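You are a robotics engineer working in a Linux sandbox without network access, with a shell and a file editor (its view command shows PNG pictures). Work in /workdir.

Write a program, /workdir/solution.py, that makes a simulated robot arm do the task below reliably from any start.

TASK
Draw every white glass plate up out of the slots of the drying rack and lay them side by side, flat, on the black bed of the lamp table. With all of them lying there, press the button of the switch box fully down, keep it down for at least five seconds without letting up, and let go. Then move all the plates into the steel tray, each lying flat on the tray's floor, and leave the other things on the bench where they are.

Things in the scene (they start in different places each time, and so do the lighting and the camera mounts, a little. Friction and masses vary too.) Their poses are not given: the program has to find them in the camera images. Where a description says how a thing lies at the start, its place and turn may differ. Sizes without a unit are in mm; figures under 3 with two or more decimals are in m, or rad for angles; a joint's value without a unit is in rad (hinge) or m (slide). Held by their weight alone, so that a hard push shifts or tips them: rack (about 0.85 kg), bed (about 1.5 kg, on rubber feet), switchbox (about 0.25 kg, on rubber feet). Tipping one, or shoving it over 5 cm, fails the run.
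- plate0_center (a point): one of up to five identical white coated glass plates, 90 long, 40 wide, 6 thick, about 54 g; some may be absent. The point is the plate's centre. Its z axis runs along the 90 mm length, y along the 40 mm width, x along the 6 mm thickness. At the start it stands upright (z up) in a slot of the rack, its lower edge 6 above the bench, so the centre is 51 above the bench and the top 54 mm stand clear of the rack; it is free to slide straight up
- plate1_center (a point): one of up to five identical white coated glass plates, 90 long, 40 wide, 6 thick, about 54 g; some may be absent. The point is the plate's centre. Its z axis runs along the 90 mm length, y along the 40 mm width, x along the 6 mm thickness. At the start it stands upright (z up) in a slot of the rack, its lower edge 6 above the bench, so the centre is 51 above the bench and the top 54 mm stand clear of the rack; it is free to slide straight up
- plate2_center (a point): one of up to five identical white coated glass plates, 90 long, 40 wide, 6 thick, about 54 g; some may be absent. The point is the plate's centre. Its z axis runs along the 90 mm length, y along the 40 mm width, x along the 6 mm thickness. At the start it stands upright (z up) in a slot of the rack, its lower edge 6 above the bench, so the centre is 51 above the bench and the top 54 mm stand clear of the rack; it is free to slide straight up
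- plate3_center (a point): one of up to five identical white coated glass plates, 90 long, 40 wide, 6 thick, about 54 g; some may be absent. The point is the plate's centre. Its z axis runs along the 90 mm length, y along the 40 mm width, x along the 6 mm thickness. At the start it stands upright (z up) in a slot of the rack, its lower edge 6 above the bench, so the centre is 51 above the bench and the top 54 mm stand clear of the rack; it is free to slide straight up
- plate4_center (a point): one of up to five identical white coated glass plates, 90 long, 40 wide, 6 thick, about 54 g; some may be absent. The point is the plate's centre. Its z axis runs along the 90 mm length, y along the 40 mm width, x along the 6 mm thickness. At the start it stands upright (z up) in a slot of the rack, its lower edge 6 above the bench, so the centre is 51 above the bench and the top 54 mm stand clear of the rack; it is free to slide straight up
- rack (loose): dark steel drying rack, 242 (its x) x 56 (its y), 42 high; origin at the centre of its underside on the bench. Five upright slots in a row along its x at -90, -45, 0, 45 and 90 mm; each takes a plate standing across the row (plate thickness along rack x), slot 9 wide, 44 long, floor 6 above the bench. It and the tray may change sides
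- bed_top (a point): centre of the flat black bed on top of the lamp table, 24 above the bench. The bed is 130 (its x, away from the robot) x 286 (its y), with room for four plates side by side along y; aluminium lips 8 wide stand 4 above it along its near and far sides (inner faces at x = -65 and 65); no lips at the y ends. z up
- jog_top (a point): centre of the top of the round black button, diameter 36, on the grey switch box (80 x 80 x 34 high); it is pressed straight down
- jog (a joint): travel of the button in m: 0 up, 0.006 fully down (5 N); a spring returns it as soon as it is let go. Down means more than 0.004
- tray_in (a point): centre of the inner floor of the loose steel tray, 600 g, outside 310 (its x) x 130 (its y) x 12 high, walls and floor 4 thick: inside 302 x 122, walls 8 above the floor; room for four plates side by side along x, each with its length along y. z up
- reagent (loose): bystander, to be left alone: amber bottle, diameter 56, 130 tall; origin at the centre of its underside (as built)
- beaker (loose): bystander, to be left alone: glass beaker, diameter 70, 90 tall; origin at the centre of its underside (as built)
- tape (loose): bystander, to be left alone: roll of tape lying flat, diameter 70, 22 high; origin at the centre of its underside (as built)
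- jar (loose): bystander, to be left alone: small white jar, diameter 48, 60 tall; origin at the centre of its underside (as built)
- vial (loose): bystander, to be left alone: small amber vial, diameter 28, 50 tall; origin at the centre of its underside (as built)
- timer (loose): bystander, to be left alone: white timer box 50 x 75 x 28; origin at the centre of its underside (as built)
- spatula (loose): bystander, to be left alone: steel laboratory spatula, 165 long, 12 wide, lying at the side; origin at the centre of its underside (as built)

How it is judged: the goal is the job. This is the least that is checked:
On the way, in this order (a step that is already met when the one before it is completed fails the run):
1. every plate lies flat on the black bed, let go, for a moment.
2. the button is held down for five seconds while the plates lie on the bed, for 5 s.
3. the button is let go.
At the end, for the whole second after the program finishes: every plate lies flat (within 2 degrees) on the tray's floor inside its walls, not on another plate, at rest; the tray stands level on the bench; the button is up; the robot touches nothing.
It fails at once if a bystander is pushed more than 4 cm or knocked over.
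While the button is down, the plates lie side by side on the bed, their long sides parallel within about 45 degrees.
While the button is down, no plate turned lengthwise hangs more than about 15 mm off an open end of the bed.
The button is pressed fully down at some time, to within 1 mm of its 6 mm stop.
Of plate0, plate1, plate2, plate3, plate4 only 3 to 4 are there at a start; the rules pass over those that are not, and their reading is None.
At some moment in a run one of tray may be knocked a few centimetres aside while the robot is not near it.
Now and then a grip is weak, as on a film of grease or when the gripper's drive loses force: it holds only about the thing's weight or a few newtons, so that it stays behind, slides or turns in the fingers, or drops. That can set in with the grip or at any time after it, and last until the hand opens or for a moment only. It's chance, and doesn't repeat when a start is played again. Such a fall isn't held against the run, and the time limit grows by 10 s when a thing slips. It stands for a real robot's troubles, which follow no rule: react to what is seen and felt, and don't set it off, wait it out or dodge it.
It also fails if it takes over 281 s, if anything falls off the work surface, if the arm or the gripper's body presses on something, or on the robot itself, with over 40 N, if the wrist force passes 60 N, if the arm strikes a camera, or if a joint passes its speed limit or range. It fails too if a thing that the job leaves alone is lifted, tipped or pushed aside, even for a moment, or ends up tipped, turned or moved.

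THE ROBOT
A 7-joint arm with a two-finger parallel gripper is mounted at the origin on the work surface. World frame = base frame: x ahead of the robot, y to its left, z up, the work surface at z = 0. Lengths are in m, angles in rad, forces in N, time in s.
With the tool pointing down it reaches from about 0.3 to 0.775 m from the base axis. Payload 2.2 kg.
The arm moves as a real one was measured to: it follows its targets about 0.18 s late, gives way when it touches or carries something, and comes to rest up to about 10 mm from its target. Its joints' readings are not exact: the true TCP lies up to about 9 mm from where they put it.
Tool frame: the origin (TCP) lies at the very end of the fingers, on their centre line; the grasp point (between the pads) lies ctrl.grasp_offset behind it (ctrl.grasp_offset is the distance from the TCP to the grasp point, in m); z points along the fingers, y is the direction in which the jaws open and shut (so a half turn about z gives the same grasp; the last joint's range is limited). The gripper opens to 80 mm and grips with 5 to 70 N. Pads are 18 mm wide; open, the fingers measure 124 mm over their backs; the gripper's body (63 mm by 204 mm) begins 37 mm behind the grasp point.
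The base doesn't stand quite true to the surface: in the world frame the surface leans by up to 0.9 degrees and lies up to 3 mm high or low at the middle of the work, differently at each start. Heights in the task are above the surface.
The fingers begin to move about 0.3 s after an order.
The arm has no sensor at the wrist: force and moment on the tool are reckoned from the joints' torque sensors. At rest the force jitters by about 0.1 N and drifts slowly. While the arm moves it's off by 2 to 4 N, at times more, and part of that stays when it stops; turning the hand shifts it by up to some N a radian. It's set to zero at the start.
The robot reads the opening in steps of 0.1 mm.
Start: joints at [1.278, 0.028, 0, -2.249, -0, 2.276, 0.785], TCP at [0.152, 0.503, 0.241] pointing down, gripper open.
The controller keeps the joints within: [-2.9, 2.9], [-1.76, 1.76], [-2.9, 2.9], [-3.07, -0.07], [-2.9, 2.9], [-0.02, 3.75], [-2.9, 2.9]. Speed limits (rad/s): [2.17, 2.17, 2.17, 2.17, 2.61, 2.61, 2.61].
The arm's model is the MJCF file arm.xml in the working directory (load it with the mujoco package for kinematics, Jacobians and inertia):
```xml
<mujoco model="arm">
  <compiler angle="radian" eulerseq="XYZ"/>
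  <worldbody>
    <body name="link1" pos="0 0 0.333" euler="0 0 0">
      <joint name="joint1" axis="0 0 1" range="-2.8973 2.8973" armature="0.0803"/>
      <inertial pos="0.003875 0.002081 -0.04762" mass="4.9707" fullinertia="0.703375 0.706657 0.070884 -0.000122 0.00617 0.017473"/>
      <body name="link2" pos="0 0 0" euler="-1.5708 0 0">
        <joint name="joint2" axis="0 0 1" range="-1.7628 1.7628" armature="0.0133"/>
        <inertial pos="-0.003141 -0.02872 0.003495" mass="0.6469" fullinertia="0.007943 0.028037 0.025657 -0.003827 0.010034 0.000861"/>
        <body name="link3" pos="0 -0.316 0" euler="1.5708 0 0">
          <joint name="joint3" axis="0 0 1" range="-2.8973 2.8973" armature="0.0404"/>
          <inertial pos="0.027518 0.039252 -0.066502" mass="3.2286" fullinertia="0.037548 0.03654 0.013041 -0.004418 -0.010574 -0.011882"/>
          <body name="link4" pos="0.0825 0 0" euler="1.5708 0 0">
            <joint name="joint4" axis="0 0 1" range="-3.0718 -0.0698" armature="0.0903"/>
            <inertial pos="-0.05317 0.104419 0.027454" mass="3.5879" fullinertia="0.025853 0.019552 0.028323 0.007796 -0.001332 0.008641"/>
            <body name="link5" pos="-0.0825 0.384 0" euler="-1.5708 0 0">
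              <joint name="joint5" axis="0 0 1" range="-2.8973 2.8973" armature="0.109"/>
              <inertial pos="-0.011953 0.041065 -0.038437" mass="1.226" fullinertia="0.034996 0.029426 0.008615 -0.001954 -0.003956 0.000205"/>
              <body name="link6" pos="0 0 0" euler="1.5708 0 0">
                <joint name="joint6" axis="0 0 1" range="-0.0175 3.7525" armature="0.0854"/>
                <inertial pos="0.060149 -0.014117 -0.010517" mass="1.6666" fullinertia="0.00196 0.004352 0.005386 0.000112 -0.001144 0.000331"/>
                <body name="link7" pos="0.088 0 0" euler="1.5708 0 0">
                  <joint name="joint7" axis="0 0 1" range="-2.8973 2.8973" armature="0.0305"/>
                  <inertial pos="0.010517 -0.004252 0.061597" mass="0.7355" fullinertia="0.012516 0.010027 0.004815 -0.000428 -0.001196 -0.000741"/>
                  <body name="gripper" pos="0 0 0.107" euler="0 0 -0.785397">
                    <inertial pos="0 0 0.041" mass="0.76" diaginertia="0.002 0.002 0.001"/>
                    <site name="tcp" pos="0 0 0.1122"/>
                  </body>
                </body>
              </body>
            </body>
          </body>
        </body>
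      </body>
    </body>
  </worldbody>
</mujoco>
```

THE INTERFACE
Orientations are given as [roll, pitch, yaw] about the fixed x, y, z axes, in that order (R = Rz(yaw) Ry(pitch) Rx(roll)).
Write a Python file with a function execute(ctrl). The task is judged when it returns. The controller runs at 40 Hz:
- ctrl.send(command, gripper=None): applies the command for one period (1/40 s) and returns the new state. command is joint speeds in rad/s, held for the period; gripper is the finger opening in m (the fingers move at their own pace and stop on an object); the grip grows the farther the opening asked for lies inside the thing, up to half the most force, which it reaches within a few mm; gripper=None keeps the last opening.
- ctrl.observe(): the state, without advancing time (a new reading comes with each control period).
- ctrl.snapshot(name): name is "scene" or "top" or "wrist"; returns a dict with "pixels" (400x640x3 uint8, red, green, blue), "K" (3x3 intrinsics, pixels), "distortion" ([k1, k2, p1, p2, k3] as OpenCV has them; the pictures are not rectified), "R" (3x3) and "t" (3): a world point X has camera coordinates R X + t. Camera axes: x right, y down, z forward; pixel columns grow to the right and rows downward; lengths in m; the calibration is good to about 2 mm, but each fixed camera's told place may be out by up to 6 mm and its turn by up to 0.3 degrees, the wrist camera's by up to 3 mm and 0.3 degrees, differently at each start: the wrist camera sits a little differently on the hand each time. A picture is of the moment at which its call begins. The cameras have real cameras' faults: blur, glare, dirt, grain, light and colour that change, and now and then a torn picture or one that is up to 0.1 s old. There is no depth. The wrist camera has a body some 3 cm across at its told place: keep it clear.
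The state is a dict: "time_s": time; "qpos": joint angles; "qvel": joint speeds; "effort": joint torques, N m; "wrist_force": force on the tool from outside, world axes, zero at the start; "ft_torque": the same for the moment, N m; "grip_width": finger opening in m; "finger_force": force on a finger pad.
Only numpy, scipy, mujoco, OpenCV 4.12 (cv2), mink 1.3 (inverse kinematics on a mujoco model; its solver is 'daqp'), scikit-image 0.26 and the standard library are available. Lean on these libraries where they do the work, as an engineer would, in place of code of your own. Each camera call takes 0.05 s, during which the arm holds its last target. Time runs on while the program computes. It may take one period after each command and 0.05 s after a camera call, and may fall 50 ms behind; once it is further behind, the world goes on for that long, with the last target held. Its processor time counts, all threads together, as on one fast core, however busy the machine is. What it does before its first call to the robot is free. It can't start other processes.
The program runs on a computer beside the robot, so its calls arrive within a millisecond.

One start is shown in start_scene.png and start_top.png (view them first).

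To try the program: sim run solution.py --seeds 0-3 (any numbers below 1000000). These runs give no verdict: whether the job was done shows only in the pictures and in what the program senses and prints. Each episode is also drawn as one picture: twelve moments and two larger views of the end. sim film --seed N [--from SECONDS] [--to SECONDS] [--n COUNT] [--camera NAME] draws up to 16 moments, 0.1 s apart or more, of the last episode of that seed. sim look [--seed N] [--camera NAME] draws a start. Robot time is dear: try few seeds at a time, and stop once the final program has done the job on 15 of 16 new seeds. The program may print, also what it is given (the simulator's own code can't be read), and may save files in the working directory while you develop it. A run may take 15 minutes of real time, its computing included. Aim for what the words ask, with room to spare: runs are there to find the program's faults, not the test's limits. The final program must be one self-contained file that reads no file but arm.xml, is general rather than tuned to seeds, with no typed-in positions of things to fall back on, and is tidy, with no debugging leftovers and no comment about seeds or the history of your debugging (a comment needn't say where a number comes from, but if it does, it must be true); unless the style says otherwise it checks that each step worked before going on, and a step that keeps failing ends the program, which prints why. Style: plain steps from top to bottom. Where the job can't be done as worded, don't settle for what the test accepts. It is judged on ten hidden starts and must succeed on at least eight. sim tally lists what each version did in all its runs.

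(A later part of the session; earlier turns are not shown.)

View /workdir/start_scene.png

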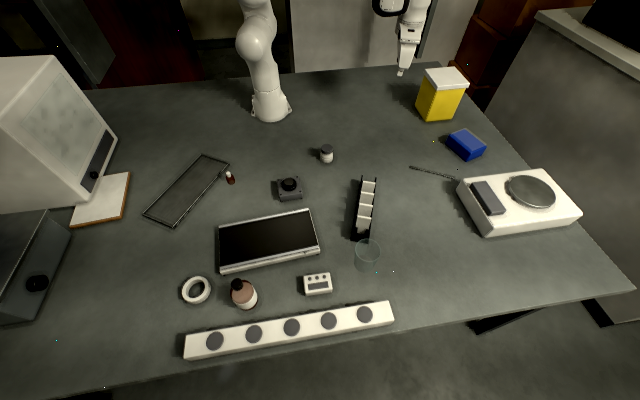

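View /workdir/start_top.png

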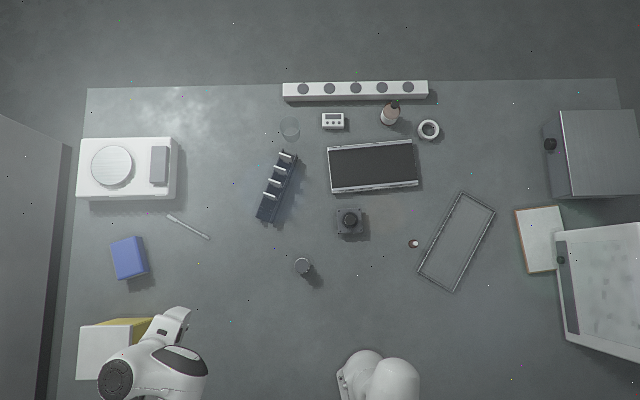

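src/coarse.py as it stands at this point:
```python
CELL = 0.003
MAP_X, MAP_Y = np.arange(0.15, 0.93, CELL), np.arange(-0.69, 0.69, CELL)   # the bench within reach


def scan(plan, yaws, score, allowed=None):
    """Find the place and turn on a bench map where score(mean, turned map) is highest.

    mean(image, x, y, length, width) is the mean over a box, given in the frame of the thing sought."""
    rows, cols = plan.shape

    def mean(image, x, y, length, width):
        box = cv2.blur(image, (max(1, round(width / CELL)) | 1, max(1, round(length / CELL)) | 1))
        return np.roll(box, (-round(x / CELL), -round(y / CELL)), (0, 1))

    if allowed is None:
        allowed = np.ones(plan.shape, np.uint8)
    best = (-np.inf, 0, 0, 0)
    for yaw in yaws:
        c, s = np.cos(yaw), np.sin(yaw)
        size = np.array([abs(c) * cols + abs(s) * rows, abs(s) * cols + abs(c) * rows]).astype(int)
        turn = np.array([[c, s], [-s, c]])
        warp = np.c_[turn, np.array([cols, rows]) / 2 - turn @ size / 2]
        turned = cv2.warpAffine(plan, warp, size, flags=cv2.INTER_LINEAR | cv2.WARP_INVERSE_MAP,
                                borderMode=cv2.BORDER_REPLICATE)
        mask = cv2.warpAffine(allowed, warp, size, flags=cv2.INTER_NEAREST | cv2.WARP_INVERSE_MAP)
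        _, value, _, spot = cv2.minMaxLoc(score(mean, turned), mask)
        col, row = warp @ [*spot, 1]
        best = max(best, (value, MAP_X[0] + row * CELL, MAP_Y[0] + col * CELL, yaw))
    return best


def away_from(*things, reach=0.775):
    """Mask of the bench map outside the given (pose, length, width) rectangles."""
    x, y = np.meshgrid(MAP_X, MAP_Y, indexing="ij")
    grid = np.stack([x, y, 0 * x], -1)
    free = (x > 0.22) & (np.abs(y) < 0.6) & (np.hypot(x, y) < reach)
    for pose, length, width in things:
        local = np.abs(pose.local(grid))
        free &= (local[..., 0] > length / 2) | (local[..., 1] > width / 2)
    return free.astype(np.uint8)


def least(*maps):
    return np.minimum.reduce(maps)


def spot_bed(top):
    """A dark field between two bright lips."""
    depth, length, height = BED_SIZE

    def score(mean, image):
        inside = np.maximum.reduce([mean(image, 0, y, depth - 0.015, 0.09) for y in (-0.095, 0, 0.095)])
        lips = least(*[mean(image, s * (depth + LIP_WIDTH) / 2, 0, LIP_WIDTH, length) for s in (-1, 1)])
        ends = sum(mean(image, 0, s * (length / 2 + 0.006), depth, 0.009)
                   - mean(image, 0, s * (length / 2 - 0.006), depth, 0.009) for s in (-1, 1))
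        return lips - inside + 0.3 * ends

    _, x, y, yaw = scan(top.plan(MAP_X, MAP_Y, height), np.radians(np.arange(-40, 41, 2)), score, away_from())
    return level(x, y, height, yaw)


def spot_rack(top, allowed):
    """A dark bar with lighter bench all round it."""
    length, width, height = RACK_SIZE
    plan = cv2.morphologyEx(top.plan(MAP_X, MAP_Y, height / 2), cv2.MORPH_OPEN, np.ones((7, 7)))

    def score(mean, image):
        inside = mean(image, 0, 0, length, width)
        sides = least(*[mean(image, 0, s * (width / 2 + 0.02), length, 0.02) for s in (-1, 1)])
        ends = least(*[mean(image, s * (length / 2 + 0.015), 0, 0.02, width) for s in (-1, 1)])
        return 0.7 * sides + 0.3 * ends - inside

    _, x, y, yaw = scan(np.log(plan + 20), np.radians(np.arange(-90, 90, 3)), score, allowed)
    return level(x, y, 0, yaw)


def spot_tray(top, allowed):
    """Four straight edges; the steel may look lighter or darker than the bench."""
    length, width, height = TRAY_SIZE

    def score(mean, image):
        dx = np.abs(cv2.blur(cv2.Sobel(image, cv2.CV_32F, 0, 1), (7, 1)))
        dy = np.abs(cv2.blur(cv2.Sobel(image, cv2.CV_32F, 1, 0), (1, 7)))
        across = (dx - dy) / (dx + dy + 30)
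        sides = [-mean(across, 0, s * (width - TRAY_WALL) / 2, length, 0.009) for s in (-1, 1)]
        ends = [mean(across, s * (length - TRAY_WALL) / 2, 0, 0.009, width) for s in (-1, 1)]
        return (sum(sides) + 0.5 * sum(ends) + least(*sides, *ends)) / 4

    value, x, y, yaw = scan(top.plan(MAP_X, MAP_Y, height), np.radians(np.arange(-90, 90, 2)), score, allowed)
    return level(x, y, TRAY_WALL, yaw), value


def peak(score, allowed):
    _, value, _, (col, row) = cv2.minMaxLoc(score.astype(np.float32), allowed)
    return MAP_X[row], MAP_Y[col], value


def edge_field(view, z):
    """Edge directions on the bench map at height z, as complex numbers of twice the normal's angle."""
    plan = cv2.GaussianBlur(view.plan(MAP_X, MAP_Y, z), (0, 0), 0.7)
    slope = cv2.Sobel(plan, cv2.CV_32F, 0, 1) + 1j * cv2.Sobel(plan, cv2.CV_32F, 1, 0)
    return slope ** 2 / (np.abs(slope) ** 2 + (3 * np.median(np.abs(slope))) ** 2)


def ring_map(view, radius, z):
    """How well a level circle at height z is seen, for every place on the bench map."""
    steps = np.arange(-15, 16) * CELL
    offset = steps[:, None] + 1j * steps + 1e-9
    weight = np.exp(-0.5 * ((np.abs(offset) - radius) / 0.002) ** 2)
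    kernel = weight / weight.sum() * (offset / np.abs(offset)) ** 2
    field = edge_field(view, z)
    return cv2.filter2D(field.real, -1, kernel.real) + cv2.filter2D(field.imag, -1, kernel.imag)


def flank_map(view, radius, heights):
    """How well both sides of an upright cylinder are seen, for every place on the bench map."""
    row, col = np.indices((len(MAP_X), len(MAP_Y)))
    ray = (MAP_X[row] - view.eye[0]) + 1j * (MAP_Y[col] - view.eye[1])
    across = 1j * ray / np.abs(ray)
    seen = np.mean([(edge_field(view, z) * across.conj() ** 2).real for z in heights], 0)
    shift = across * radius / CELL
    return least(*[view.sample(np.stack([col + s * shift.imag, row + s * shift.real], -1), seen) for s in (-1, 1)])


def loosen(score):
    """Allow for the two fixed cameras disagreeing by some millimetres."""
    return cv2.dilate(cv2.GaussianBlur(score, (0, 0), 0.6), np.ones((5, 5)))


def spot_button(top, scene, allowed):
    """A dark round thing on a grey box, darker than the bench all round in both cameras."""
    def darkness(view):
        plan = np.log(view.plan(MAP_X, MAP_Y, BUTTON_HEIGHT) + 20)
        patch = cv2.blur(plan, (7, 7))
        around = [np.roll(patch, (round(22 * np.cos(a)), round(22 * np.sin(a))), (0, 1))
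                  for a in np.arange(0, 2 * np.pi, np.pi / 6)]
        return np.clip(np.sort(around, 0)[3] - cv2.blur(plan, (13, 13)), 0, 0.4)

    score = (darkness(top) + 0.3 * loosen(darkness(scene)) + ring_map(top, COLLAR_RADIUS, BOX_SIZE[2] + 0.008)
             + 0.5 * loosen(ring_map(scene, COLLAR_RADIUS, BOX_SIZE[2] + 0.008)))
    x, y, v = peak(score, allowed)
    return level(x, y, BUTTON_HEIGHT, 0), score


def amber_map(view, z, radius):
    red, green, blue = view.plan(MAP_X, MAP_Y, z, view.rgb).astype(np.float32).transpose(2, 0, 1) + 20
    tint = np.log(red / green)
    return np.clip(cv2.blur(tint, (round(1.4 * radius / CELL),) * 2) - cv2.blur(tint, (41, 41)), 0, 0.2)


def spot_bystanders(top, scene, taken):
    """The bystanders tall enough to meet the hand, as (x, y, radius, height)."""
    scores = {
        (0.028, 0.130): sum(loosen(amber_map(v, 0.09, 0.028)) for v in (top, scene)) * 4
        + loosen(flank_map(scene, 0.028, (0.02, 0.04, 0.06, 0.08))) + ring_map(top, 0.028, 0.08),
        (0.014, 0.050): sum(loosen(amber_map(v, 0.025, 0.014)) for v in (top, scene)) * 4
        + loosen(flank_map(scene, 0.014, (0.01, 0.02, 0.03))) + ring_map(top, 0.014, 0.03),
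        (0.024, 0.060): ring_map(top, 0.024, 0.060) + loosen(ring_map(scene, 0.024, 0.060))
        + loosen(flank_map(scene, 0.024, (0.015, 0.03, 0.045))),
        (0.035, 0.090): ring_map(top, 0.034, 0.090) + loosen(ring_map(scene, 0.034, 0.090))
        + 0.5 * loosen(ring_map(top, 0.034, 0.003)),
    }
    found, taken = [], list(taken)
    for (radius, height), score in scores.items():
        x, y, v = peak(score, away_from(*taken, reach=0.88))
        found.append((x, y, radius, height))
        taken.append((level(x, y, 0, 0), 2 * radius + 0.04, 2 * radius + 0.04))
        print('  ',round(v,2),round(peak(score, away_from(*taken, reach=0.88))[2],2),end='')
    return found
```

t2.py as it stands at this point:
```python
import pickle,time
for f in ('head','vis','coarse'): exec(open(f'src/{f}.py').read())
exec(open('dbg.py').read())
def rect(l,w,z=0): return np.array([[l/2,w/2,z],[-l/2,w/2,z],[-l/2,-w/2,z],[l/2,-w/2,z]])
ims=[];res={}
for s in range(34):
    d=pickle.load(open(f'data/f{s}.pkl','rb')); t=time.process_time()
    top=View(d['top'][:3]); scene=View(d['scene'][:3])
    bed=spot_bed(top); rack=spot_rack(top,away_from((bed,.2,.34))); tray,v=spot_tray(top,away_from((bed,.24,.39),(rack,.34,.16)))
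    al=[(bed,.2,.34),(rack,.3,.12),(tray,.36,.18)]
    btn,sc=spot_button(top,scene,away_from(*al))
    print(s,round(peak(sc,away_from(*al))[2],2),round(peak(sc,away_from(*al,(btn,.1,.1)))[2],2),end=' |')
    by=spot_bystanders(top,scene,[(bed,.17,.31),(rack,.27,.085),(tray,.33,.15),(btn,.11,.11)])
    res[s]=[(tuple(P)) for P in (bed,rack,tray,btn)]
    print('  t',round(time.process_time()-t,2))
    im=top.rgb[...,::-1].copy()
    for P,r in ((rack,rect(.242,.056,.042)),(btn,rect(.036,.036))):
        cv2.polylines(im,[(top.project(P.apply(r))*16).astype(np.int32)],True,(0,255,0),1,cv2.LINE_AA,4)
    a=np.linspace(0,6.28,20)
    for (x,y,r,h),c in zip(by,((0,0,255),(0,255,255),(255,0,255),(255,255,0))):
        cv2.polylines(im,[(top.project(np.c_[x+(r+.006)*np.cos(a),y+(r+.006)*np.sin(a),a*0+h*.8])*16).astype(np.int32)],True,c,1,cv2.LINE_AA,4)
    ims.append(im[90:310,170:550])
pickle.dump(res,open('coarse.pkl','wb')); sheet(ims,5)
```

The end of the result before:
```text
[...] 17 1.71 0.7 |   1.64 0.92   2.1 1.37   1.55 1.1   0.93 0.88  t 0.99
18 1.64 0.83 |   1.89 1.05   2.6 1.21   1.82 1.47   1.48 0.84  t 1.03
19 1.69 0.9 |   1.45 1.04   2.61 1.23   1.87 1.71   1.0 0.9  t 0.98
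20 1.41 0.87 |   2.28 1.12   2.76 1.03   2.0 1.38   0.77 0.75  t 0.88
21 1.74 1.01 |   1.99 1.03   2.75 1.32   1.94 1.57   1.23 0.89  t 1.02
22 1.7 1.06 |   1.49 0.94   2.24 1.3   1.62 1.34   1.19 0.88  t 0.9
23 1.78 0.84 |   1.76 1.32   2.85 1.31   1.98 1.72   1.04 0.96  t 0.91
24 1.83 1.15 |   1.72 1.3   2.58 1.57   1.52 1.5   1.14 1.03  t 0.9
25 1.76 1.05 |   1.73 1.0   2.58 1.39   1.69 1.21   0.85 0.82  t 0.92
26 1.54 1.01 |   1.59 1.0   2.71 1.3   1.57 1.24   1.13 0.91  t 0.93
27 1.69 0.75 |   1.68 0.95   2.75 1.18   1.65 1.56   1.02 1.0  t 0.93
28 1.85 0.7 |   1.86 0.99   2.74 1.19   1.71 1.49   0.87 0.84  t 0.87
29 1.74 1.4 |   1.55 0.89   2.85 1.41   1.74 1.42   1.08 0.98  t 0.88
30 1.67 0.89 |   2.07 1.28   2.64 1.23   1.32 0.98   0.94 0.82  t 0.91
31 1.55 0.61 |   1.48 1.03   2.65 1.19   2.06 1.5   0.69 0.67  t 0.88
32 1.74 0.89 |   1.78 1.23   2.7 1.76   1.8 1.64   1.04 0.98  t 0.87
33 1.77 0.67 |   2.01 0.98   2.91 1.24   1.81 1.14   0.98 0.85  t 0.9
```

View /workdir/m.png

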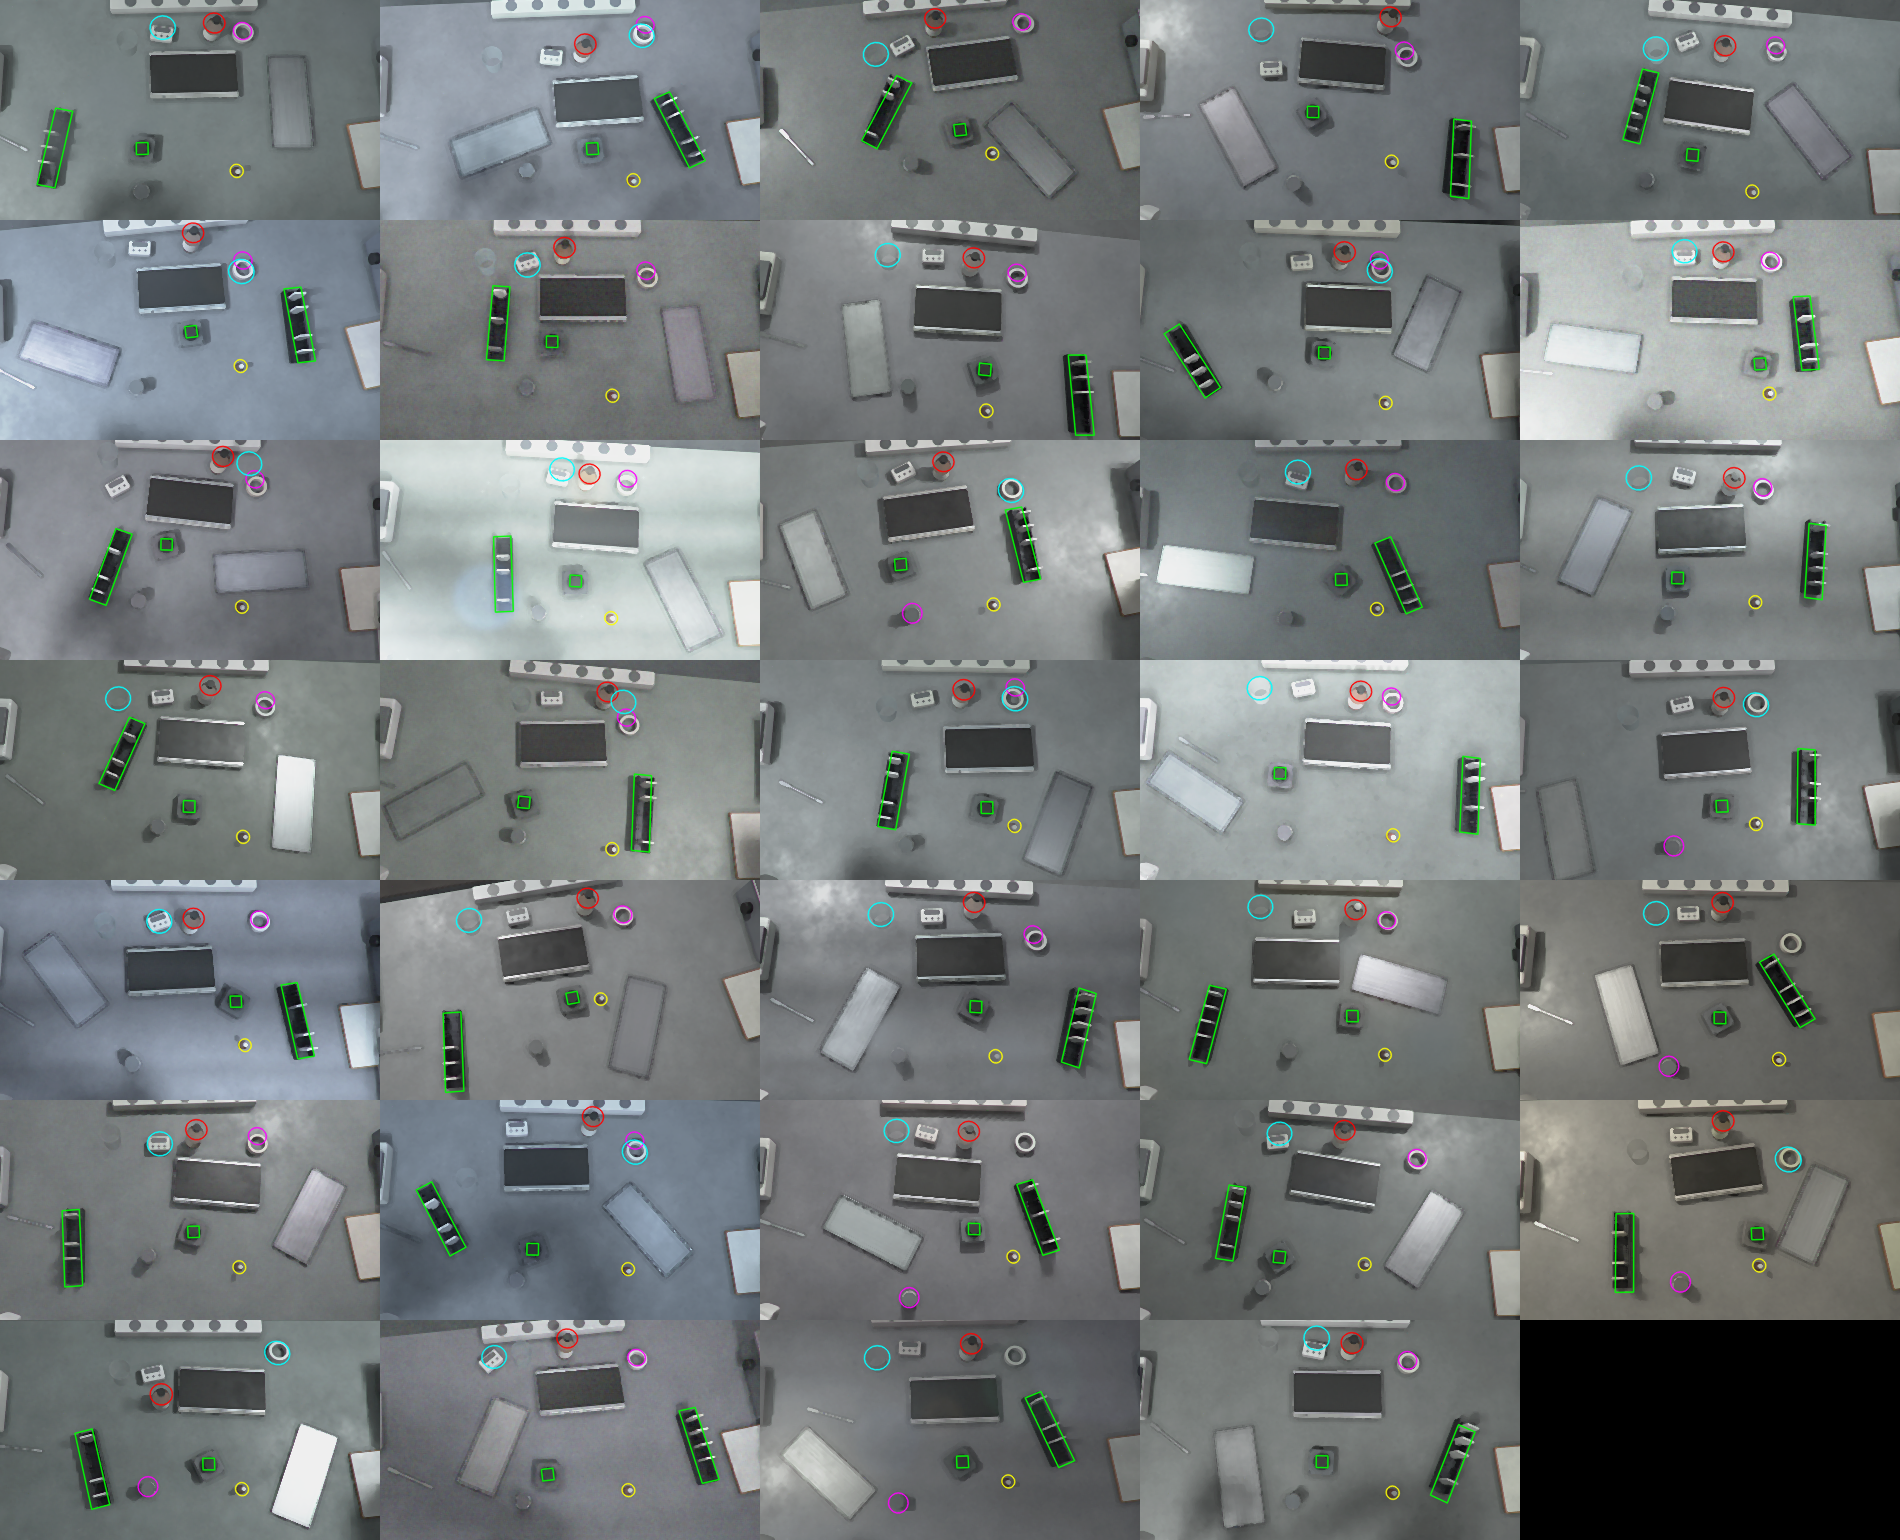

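```bash
cd /workdir; python3 - <<'E'
s=open('src/coarse.py').read()
s=s.replace('''def amber_map(''','''def spot_tape(top, scene, allowed):
    """A white ring, which would otherwise pass for the other round things."""
    steps = np.arange(-16, 17) * CELL
    radius = np.hypot(steps[:, None], steps)
    ring = (np.abs(radius - 0.030) < 0.005).astype(np.float32)
    fits = [np.pad(cv2.matchTemplate(v.plan(MAP_X, MAP_Y, 0.022), ring, cv2.TM_CCOEFF_NORMED), 16)
            for v in (top, scene)]
    x, y, _ = peak(fits[0] + loosen(fits[1]), allowed)
    return level(x, y, 0, 0)


def busy_map(view, z):
    """Spread of brightness within a hand's breadth, as a share of the brightness."""
    plan = np.log(view.plan(MAP_X, MAP_Y, z) + 20)
    return np.sqrt(np.abs(cv2.blur(plan ** 2, (17, 17)) - cv2.blur(plan, (17, 17)) ** 2))


def amber_map(''')
s=s.replace("0.5 * loosen(ring_map(top, 0.034, 0.003)),","0.5 * loosen(ring_map(top, 0.034, 0.003)) - 3 * busy_map(top, 0.05),")
open('src/coarse.py','w').write(s)
s=open('t2.py').read()
s=s.replace("    btn,sc=","    tape=spot_tape(top,scene,away_from(*al,reach=.9)); al.append((tape,.12,.12))\n    btn,sc=").replace("(btn,.11,.11)]","(btn,.11,.11),(tape,.1,.1)]")
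open('t2.py','w').write(s)
E
python3 t2.py
```

View /workdir/m.png

```text
0 1.7 0.69 |   1.75 0.69   2.72 1.33   1.09 1.02   0.75 0.52  t 1.23
1 1.64 0.8 |   1.88 0.84   2.69 1.22   1.44 0.91   0.64 0.63  t 1.06
2 1.8 0.81 |   1.98 1.33   2.77 1.23   1.64 1.21   0.89 0.54  t 0.99
3 1.89 0.84 |   1.69 0.91   2.61 1.14   1.36 0.94   1.11 0.57  t 1.11
4 1.49 0.95 |   1.77 0.81   2.72 1.51   1.59 1.15   1.04 0.53  t 0.95
5 1.84 0.89 |   1.44 0.81   2.61 1.14   1.15 0.94   0.74 0.68  t 0.94
6 1.5 0.59 |   2.09 0.92   2.86 1.04   1.04 0.97   0.55 0.52  t 0.88
7 1.75 1.07 |   1.8 0.99   2.8 1.38   1.55 1.0   0.93 0.6  t 0.95
8 1.79 1.02 |   2.22 1.1   2.76 1.16   1.37 1.36   0.67 0.54  t 0.91
9 1.74 0.71 |   1.87 0.94   2.82 1.24   1.53 1.05   0.68 0.54  t 0.91
10 1.79 0.63 |   1.82 0.92   2.89 1.12   1.18 1.05   0.83 0.55  t 0.9
11 1.58 0.59 |   2.27 1.12   2.79 1.09   1.23 1.18   0.67 0.55  t 0.89
12 1.81 1.14 |   2.16 0.77   2.8 1.21   1.7 0.99   0.69 0.65  t 0.98
13 1.76 0.76 |   2.0 0.97   2.64 1.19   1.59 0.95   0.69 0.52  t 0.95
14 1.77 0.88 |   1.75 0.93   2.55 1.17   1.28 0.78   0.84 0.53  t 1.0
15 1.76 0.88 |   1.55 1.04   2.53 1.22   1.35 1.34   0.8 0.67  t 0.99
16 1.8 0.92 |   2.05 0.84   2.76 1.14   1.45 1.04   0.85 0.54  t 0.9
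17 1.71 0.7 |   1.64 0.92   2.1 1.37   1.1 0.95   0.8 0.75  t 1.03
18 1.64 0.83 |   1.89 0.88   2.6 1.21   1.47 0.96   1.3 0.65  t 0.92
19 1.69 0.9 |   1.45 0.89   2.61 1.23   1.87 1.03   0.78 0.53  t 0.95
20 1.41 0.87 |   2.28 1.12   2.76 1.03   1.38 1.31   0.43 0.42  t 1.09
21 1.74 1.01 |   1.99 1.03   2.75 1.32   1.57 0.96   1.04 0.65  t 1.05
22 1.7 0.78 |   1.49 0.94   2.24 1.3   1.34 1.05   1.02 0.7  t 1.34
23 1.78 0.84 |   1.76 1.15   2.85 1.13   1.72 1.08   0.86 0.66  t 1.25
24 1.83 0.76 |   1.72 1.04   2.58 1.38   1.52 1.5   1.01 0.8  t 1.15
25 1.76 0.72 |   1.73 1.0   2.58 1.24   1.21 1.2   0.71 0.69  t 1.28
26 1.54 0.73 |   1.59 1.0   2.71 1.3   1.24 1.01   0.8 0.8  t 1.21
27 1.69 0.75 |   1.68 0.9   2.75 1.18   1.65 1.1   0.86 0.62  t 1.22
28 1.85 0.7 |   1.86 0.99   2.74 1.12   1.49 1.08   0.62 0.47  t 1.23
29 1.74 0.97 |   1.55 0.72   2.85 1.02   1.74 1.21   0.81 0.64  t 1.25
30 1.67 0.89 |   2.07 0.81   2.64 1.23   1.32 0.94   0.6 0.59  t 1.2
31 1.55 0.61 |   1.48 0.92   2.65 1.19   1.5 1.14   0.48 0.47  t 1.3
32 1.74 0.89 |   1.78 0.97   2.7 1.22   1.8 1.12   0.94 0.56  t 1.22
33 1.77 0.67 |   2.01 0.88   2.91 1.24   1.14 1.13   0.73 0.72  t 1.06
```

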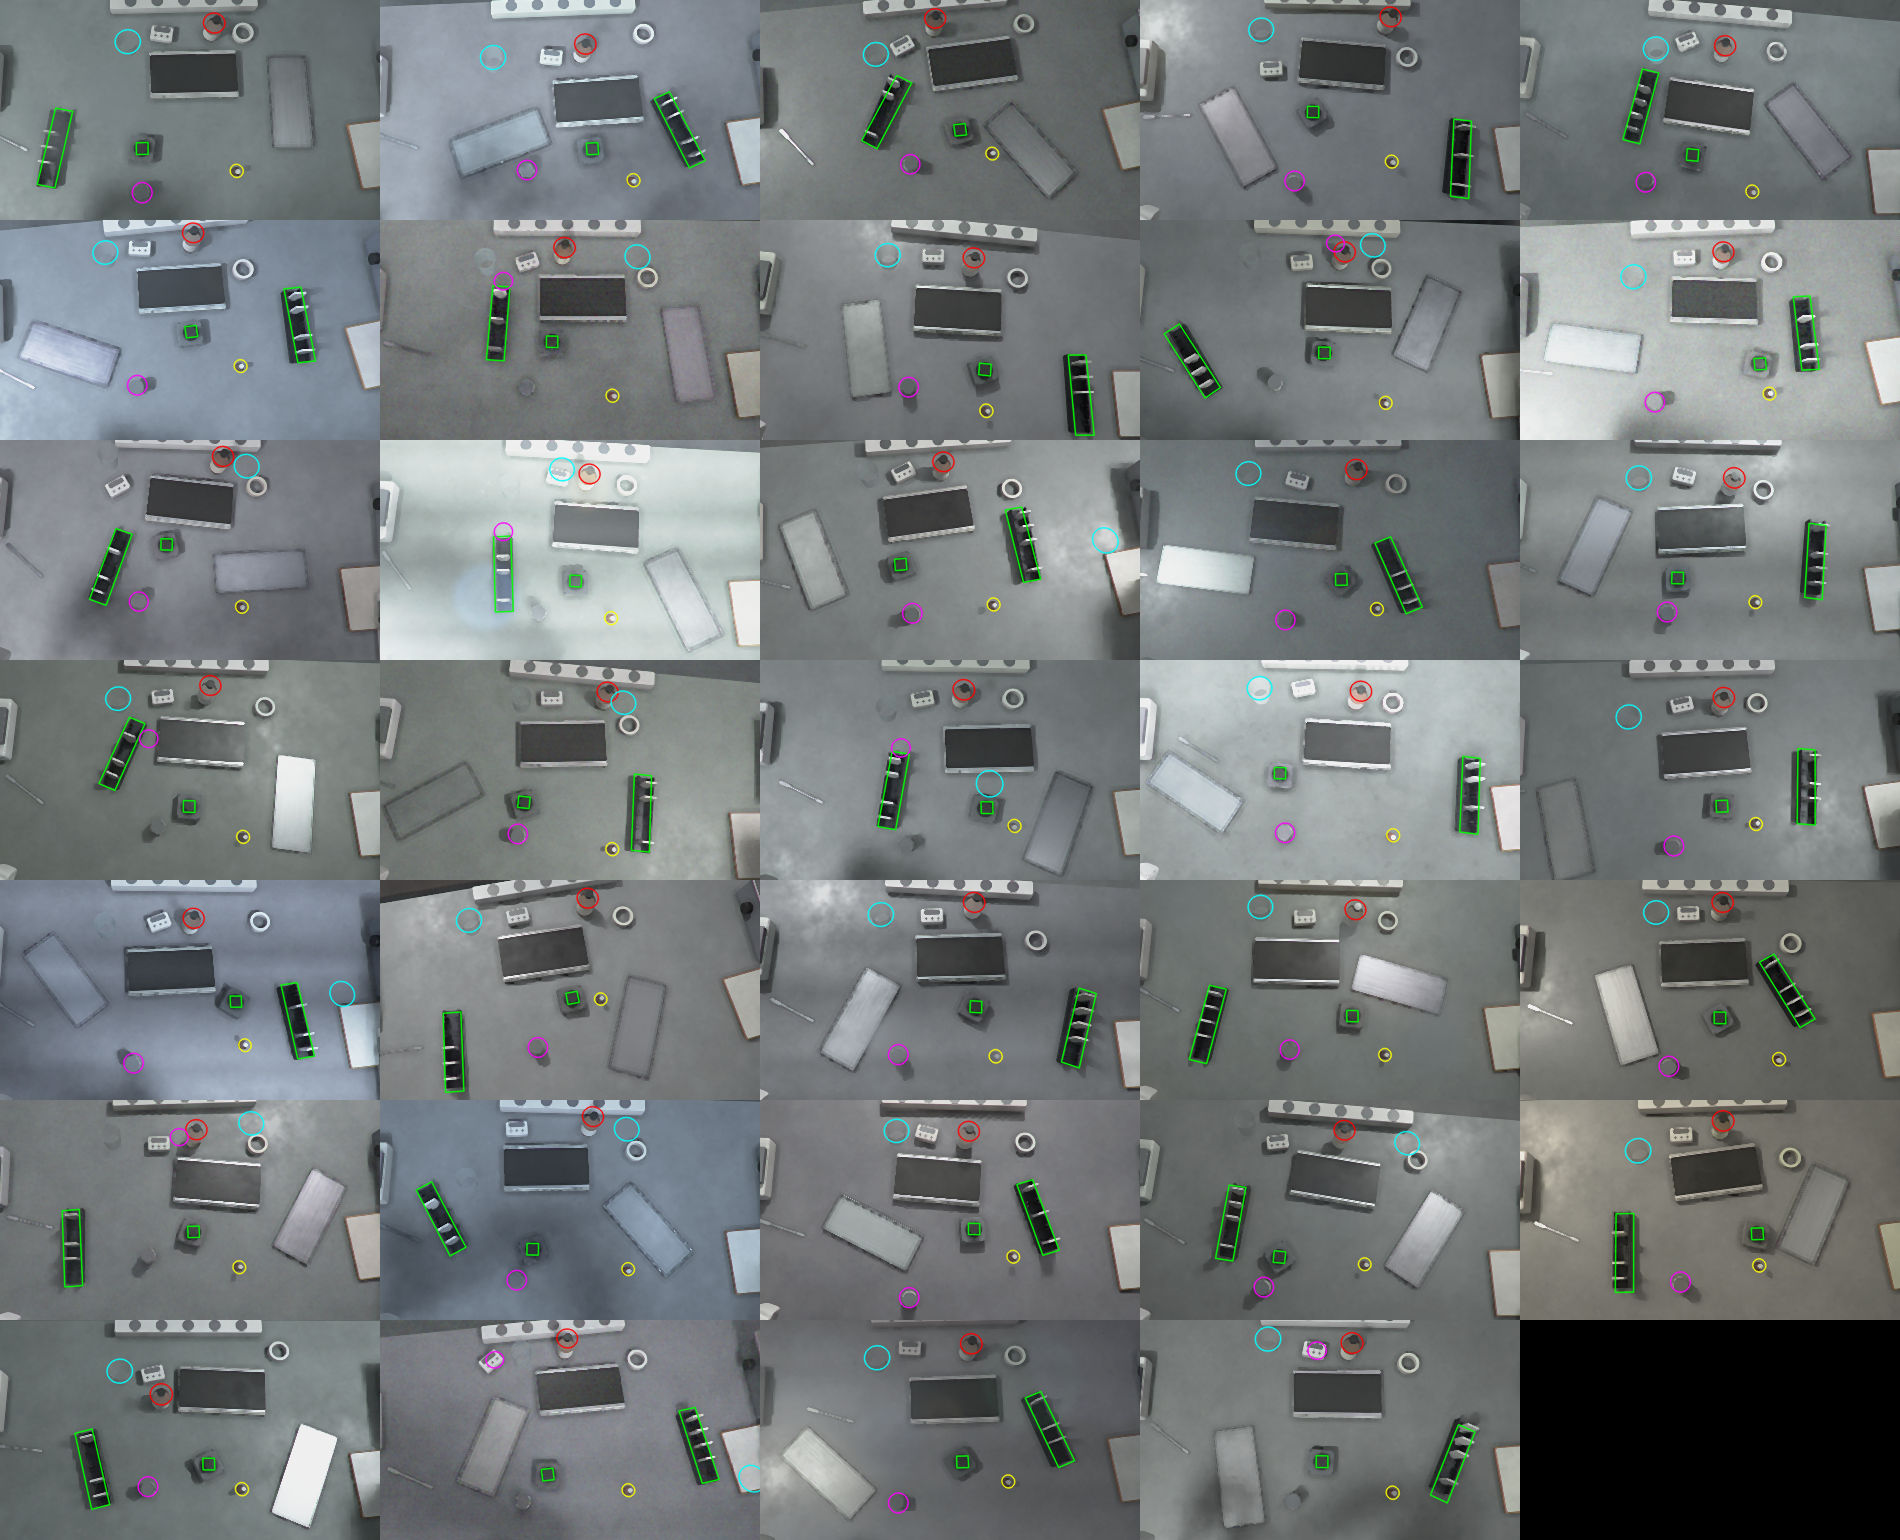

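```bash
cd /workdir; cat >> src/vis.py <<'E'

    def blank(self, points, margin=0):
        """Mark the part of the picture that a body with these corner points covers as not free."""
        hull = cv2.convexHull(self.project(points).round().astype(np.int32))
        cv2.fillConvexPoly(self.clear, hull, 0)
        cv2.polylines(self.clear, [hull], True, 0, 2 * margin + 1)
E
cat >> src/head.py <<'E'


def block(length, width, low, high):
    return np.array([[x * length / 2, y * width / 2, z] for x in (-1, 1) for y in (-1, 1) for z in (low, high)])


def drum(radius, low, high):
    turn = np.arange(0, 2 * np.pi, np.pi / 8)
    return np.array([[radius * np.cos(a), radius * np.sin(a), z] for a in turn for z in (low, high)])
E
python3 - <<'E'
s=open('src/coarse.py').read()
s=s.replace('''    return slope ** 2 / (np.abs(slope) ** 2 + (3 * np.median(np.abs(slope))) ** 2)''','''    free = view.plan(MAP_X, MAP_Y, z, view.clear)
    return free * slope ** 2 / (np.abs(slope) ** 2 + (2 * np.median(np.abs(slope))) ** 2)''')
s=s[:s.index('def spot_bystanders')]+'''def spot_bystanders(top, scene, taken):
    """The bystanders tall enough to meet the hand, as (x, y, radius, height)."""
    def amber(radius, height):
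        return (4 * sum(loosen(amber_map(v, 0.6 * height, radius)) for v in (top, scene))
                + loosen(flank_map(scene, radius, np.linspace(0.15, 0.6, 3) * height))
                + ring_map(top, radius, 0.6 * height))

    def jar(radius, height):
        return (ring_map(top, radius, height) + loosen(ring_map(scene, radius, height))
                + loosen(flank_map(scene, radius, np.linspace(0.2, 0.8, 3) * height)))

    def glass(radius, height):
        return (loosen(ring_map(top, radius, height)) + loosen(ring_map(scene, radius, height))
                + 0.5 * loosen(ring_map(top, radius, 0.003)) - 2 * busy_map(top, 0.05))

    found, taken = [], list(taken)
    for look, radius, height in ((amber, 0.028, 0.130), (amber, 0.014, 0.050),
                                 (jar, 0.024, 0.060), (glass, 0.035, 0.090)):
        score=look(radius, height)
        x, y, v = peak(score, away_from(*taken, reach=0.88))
        found.append((x, y, radius, height))
        taken.append((level(x, y, 0, 0), 2 * radius + 0.04, 2 * radius + 0.04))
        for view in (top, scene):
            view.blank(level(x, y, 0, 0).apply(drum(radius, 0, height)), 2)
        print('  ',round(v,2),round(peak(score, away_from(*taken, reach=0.88))[2],2),end='')
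    return found
'''
open('src/coarse.py','w').write(s)
s=open('t2.py').read()
s=s.replace("    by=","""    for v in (top,scene):
        for P,b in ((bed,block(.16,.29,-.024,.004)),(rack,block(.242,.056,0,.042)),(rack,block(.186,.04,0,.096)),(tray,block(.31,.13,-.004,.008)),(btn,drum(.05,-.054,-.01)),(tape,drum(.035,0,.022))): v.blank(P.apply(b),3)
    by=""")
open('t2.py','w').write(s)
E
python3 t2.py
```

View /workdir/m.png

```text
0 1.73 0.74 |   1.89 0.85   2.7 1.31   1.16 0.91   0.96 0.65  t 1.35
1 1.69 0.85 |   2.06 0.86   2.7 1.23   1.62 1.03   0.82 0.73  t 1.23
2 1.85 0.87 |   2.1 0.95   2.79 1.16   1.66 1.01   1.07 0.68  t 1.2
3 1.91 0.9 |   1.75 0.97   2.61 1.07   1.48 1.09   1.24 0.73  t 1.23
4 1.53 1.03 |   1.9 1.0   2.71 1.39   1.69 0.99   1.05 0.65  t 1.05
5 1.89 0.96 |   1.64 0.91   2.64 1.22   1.27 0.94   0.92 0.57  t 1.1
6 1.57 0.67 |   2.32 0.94   2.89 1.16   1.04 0.85   0.78 0.57  t 1.08
7 1.8 1.13 |   1.9 1.1   2.78 1.44   1.34 1.03   1.13 0.69  t 1.03
8 1.82 1.07 |   2.38 1.11   2.73 1.19   1.38 1.23   0.78 0.65  t 1.0
9 1.79 0.77 |   1.97 0.93   2.48 1.31   1.71 1.05   0.87 0.74  t 1.05
10 1.82 0.71 |   1.97 0.75   2.92 1.17   1.28 1.0   0.74 0.66  t 1.15
11 1.64 0.68 |   2.38 1.1   2.8 1.09   1.28 1.14   0.76 0.75  t 1.1
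12 1.84 1.21 |   2.24 0.92   2.81 1.17   1.91 1.1   0.88 0.82  t 1.15
13 1.83 0.85 |   2.17 1.06   2.65 1.15   1.7 1.07   0.89 0.75  t 1.33
14 1.83 0.94 |   1.85 0.99   2.56 1.25   1.42 0.91   0.89 0.66  t 1.13
15 1.81 0.89 |   1.74 0.96   2.48 1.23   1.33 1.02   1.0 0.74  t 1.07
16 1.84 1.0 |   2.25 0.89   2.58 1.27   1.53 1.0   0.6 0.59  t 1.03
17 1.75 0.74 |   1.72 0.89   1.99 1.22   1.09 1.0   1.05 0.68  t 1.3
18 1.66 0.87 |   2.04 1.0   2.64 1.1   1.52 1.12   1.49 0.74  t 1.14
19 1.73 0.95 |   1.57 0.96   2.6 1.14   1.95 0.79   0.99 0.7  t 1.1
20 1.46 0.91 |   2.39 1.22   2.75 1.14   1.47 1.42   0.62 0.57  t 0.96
21 1.78 1.06 |   2.12 1.1   2.76 1.38   1.52 0.96   1.13 0.58  t 1.1
22 1.76 0.86 |   1.59 1.05   2.31 1.35   1.47 1.11   1.24 0.66  t 1.06
23 1.82 0.91 |   1.82 1.26   2.84 1.17   1.86 1.15   1.03 0.85  t 1.11
24 1.85 0.81 |   1.89 1.12   2.58 1.39   1.55 1.08   1.17 0.64  t 1.06
25 1.81 0.77 |   1.89 1.12   2.56 1.26   1.38 0.89   0.84 0.83  t 1.17
26 1.6 0.79 |   1.82 1.02   2.75 1.32   1.26 0.92   0.91 0.72  t 1.2
27 1.71 0.79 |   1.74 0.96   2.74 1.12   1.83 1.16   1.03 0.74  t 1.16
28 1.88 0.77 |   1.95 1.15   2.73 1.09   1.43 0.88   0.62 0.56  t 1.08
29 1.78 1.05 |   1.75 0.84   2.34 1.06   1.91 1.12   1.09 0.64  t 1.17
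30 1.7 0.94 |   2.39 0.87   2.63 1.12   1.42 0.82   0.79 0.7  t 1.11
31 1.64 0.68 |   1.62 1.04   2.66 1.2   1.55 1.24   0.68 0.57  t 1.05
32 1.81 0.97 |   1.89 1.05   2.66 1.23   2.06 1.03   1.14 0.7  t 1.1
33 1.81 0.7 |   2.26 0.88   2.89 1.28   1.24 1.15   0.63 0.62  t 1.11
```

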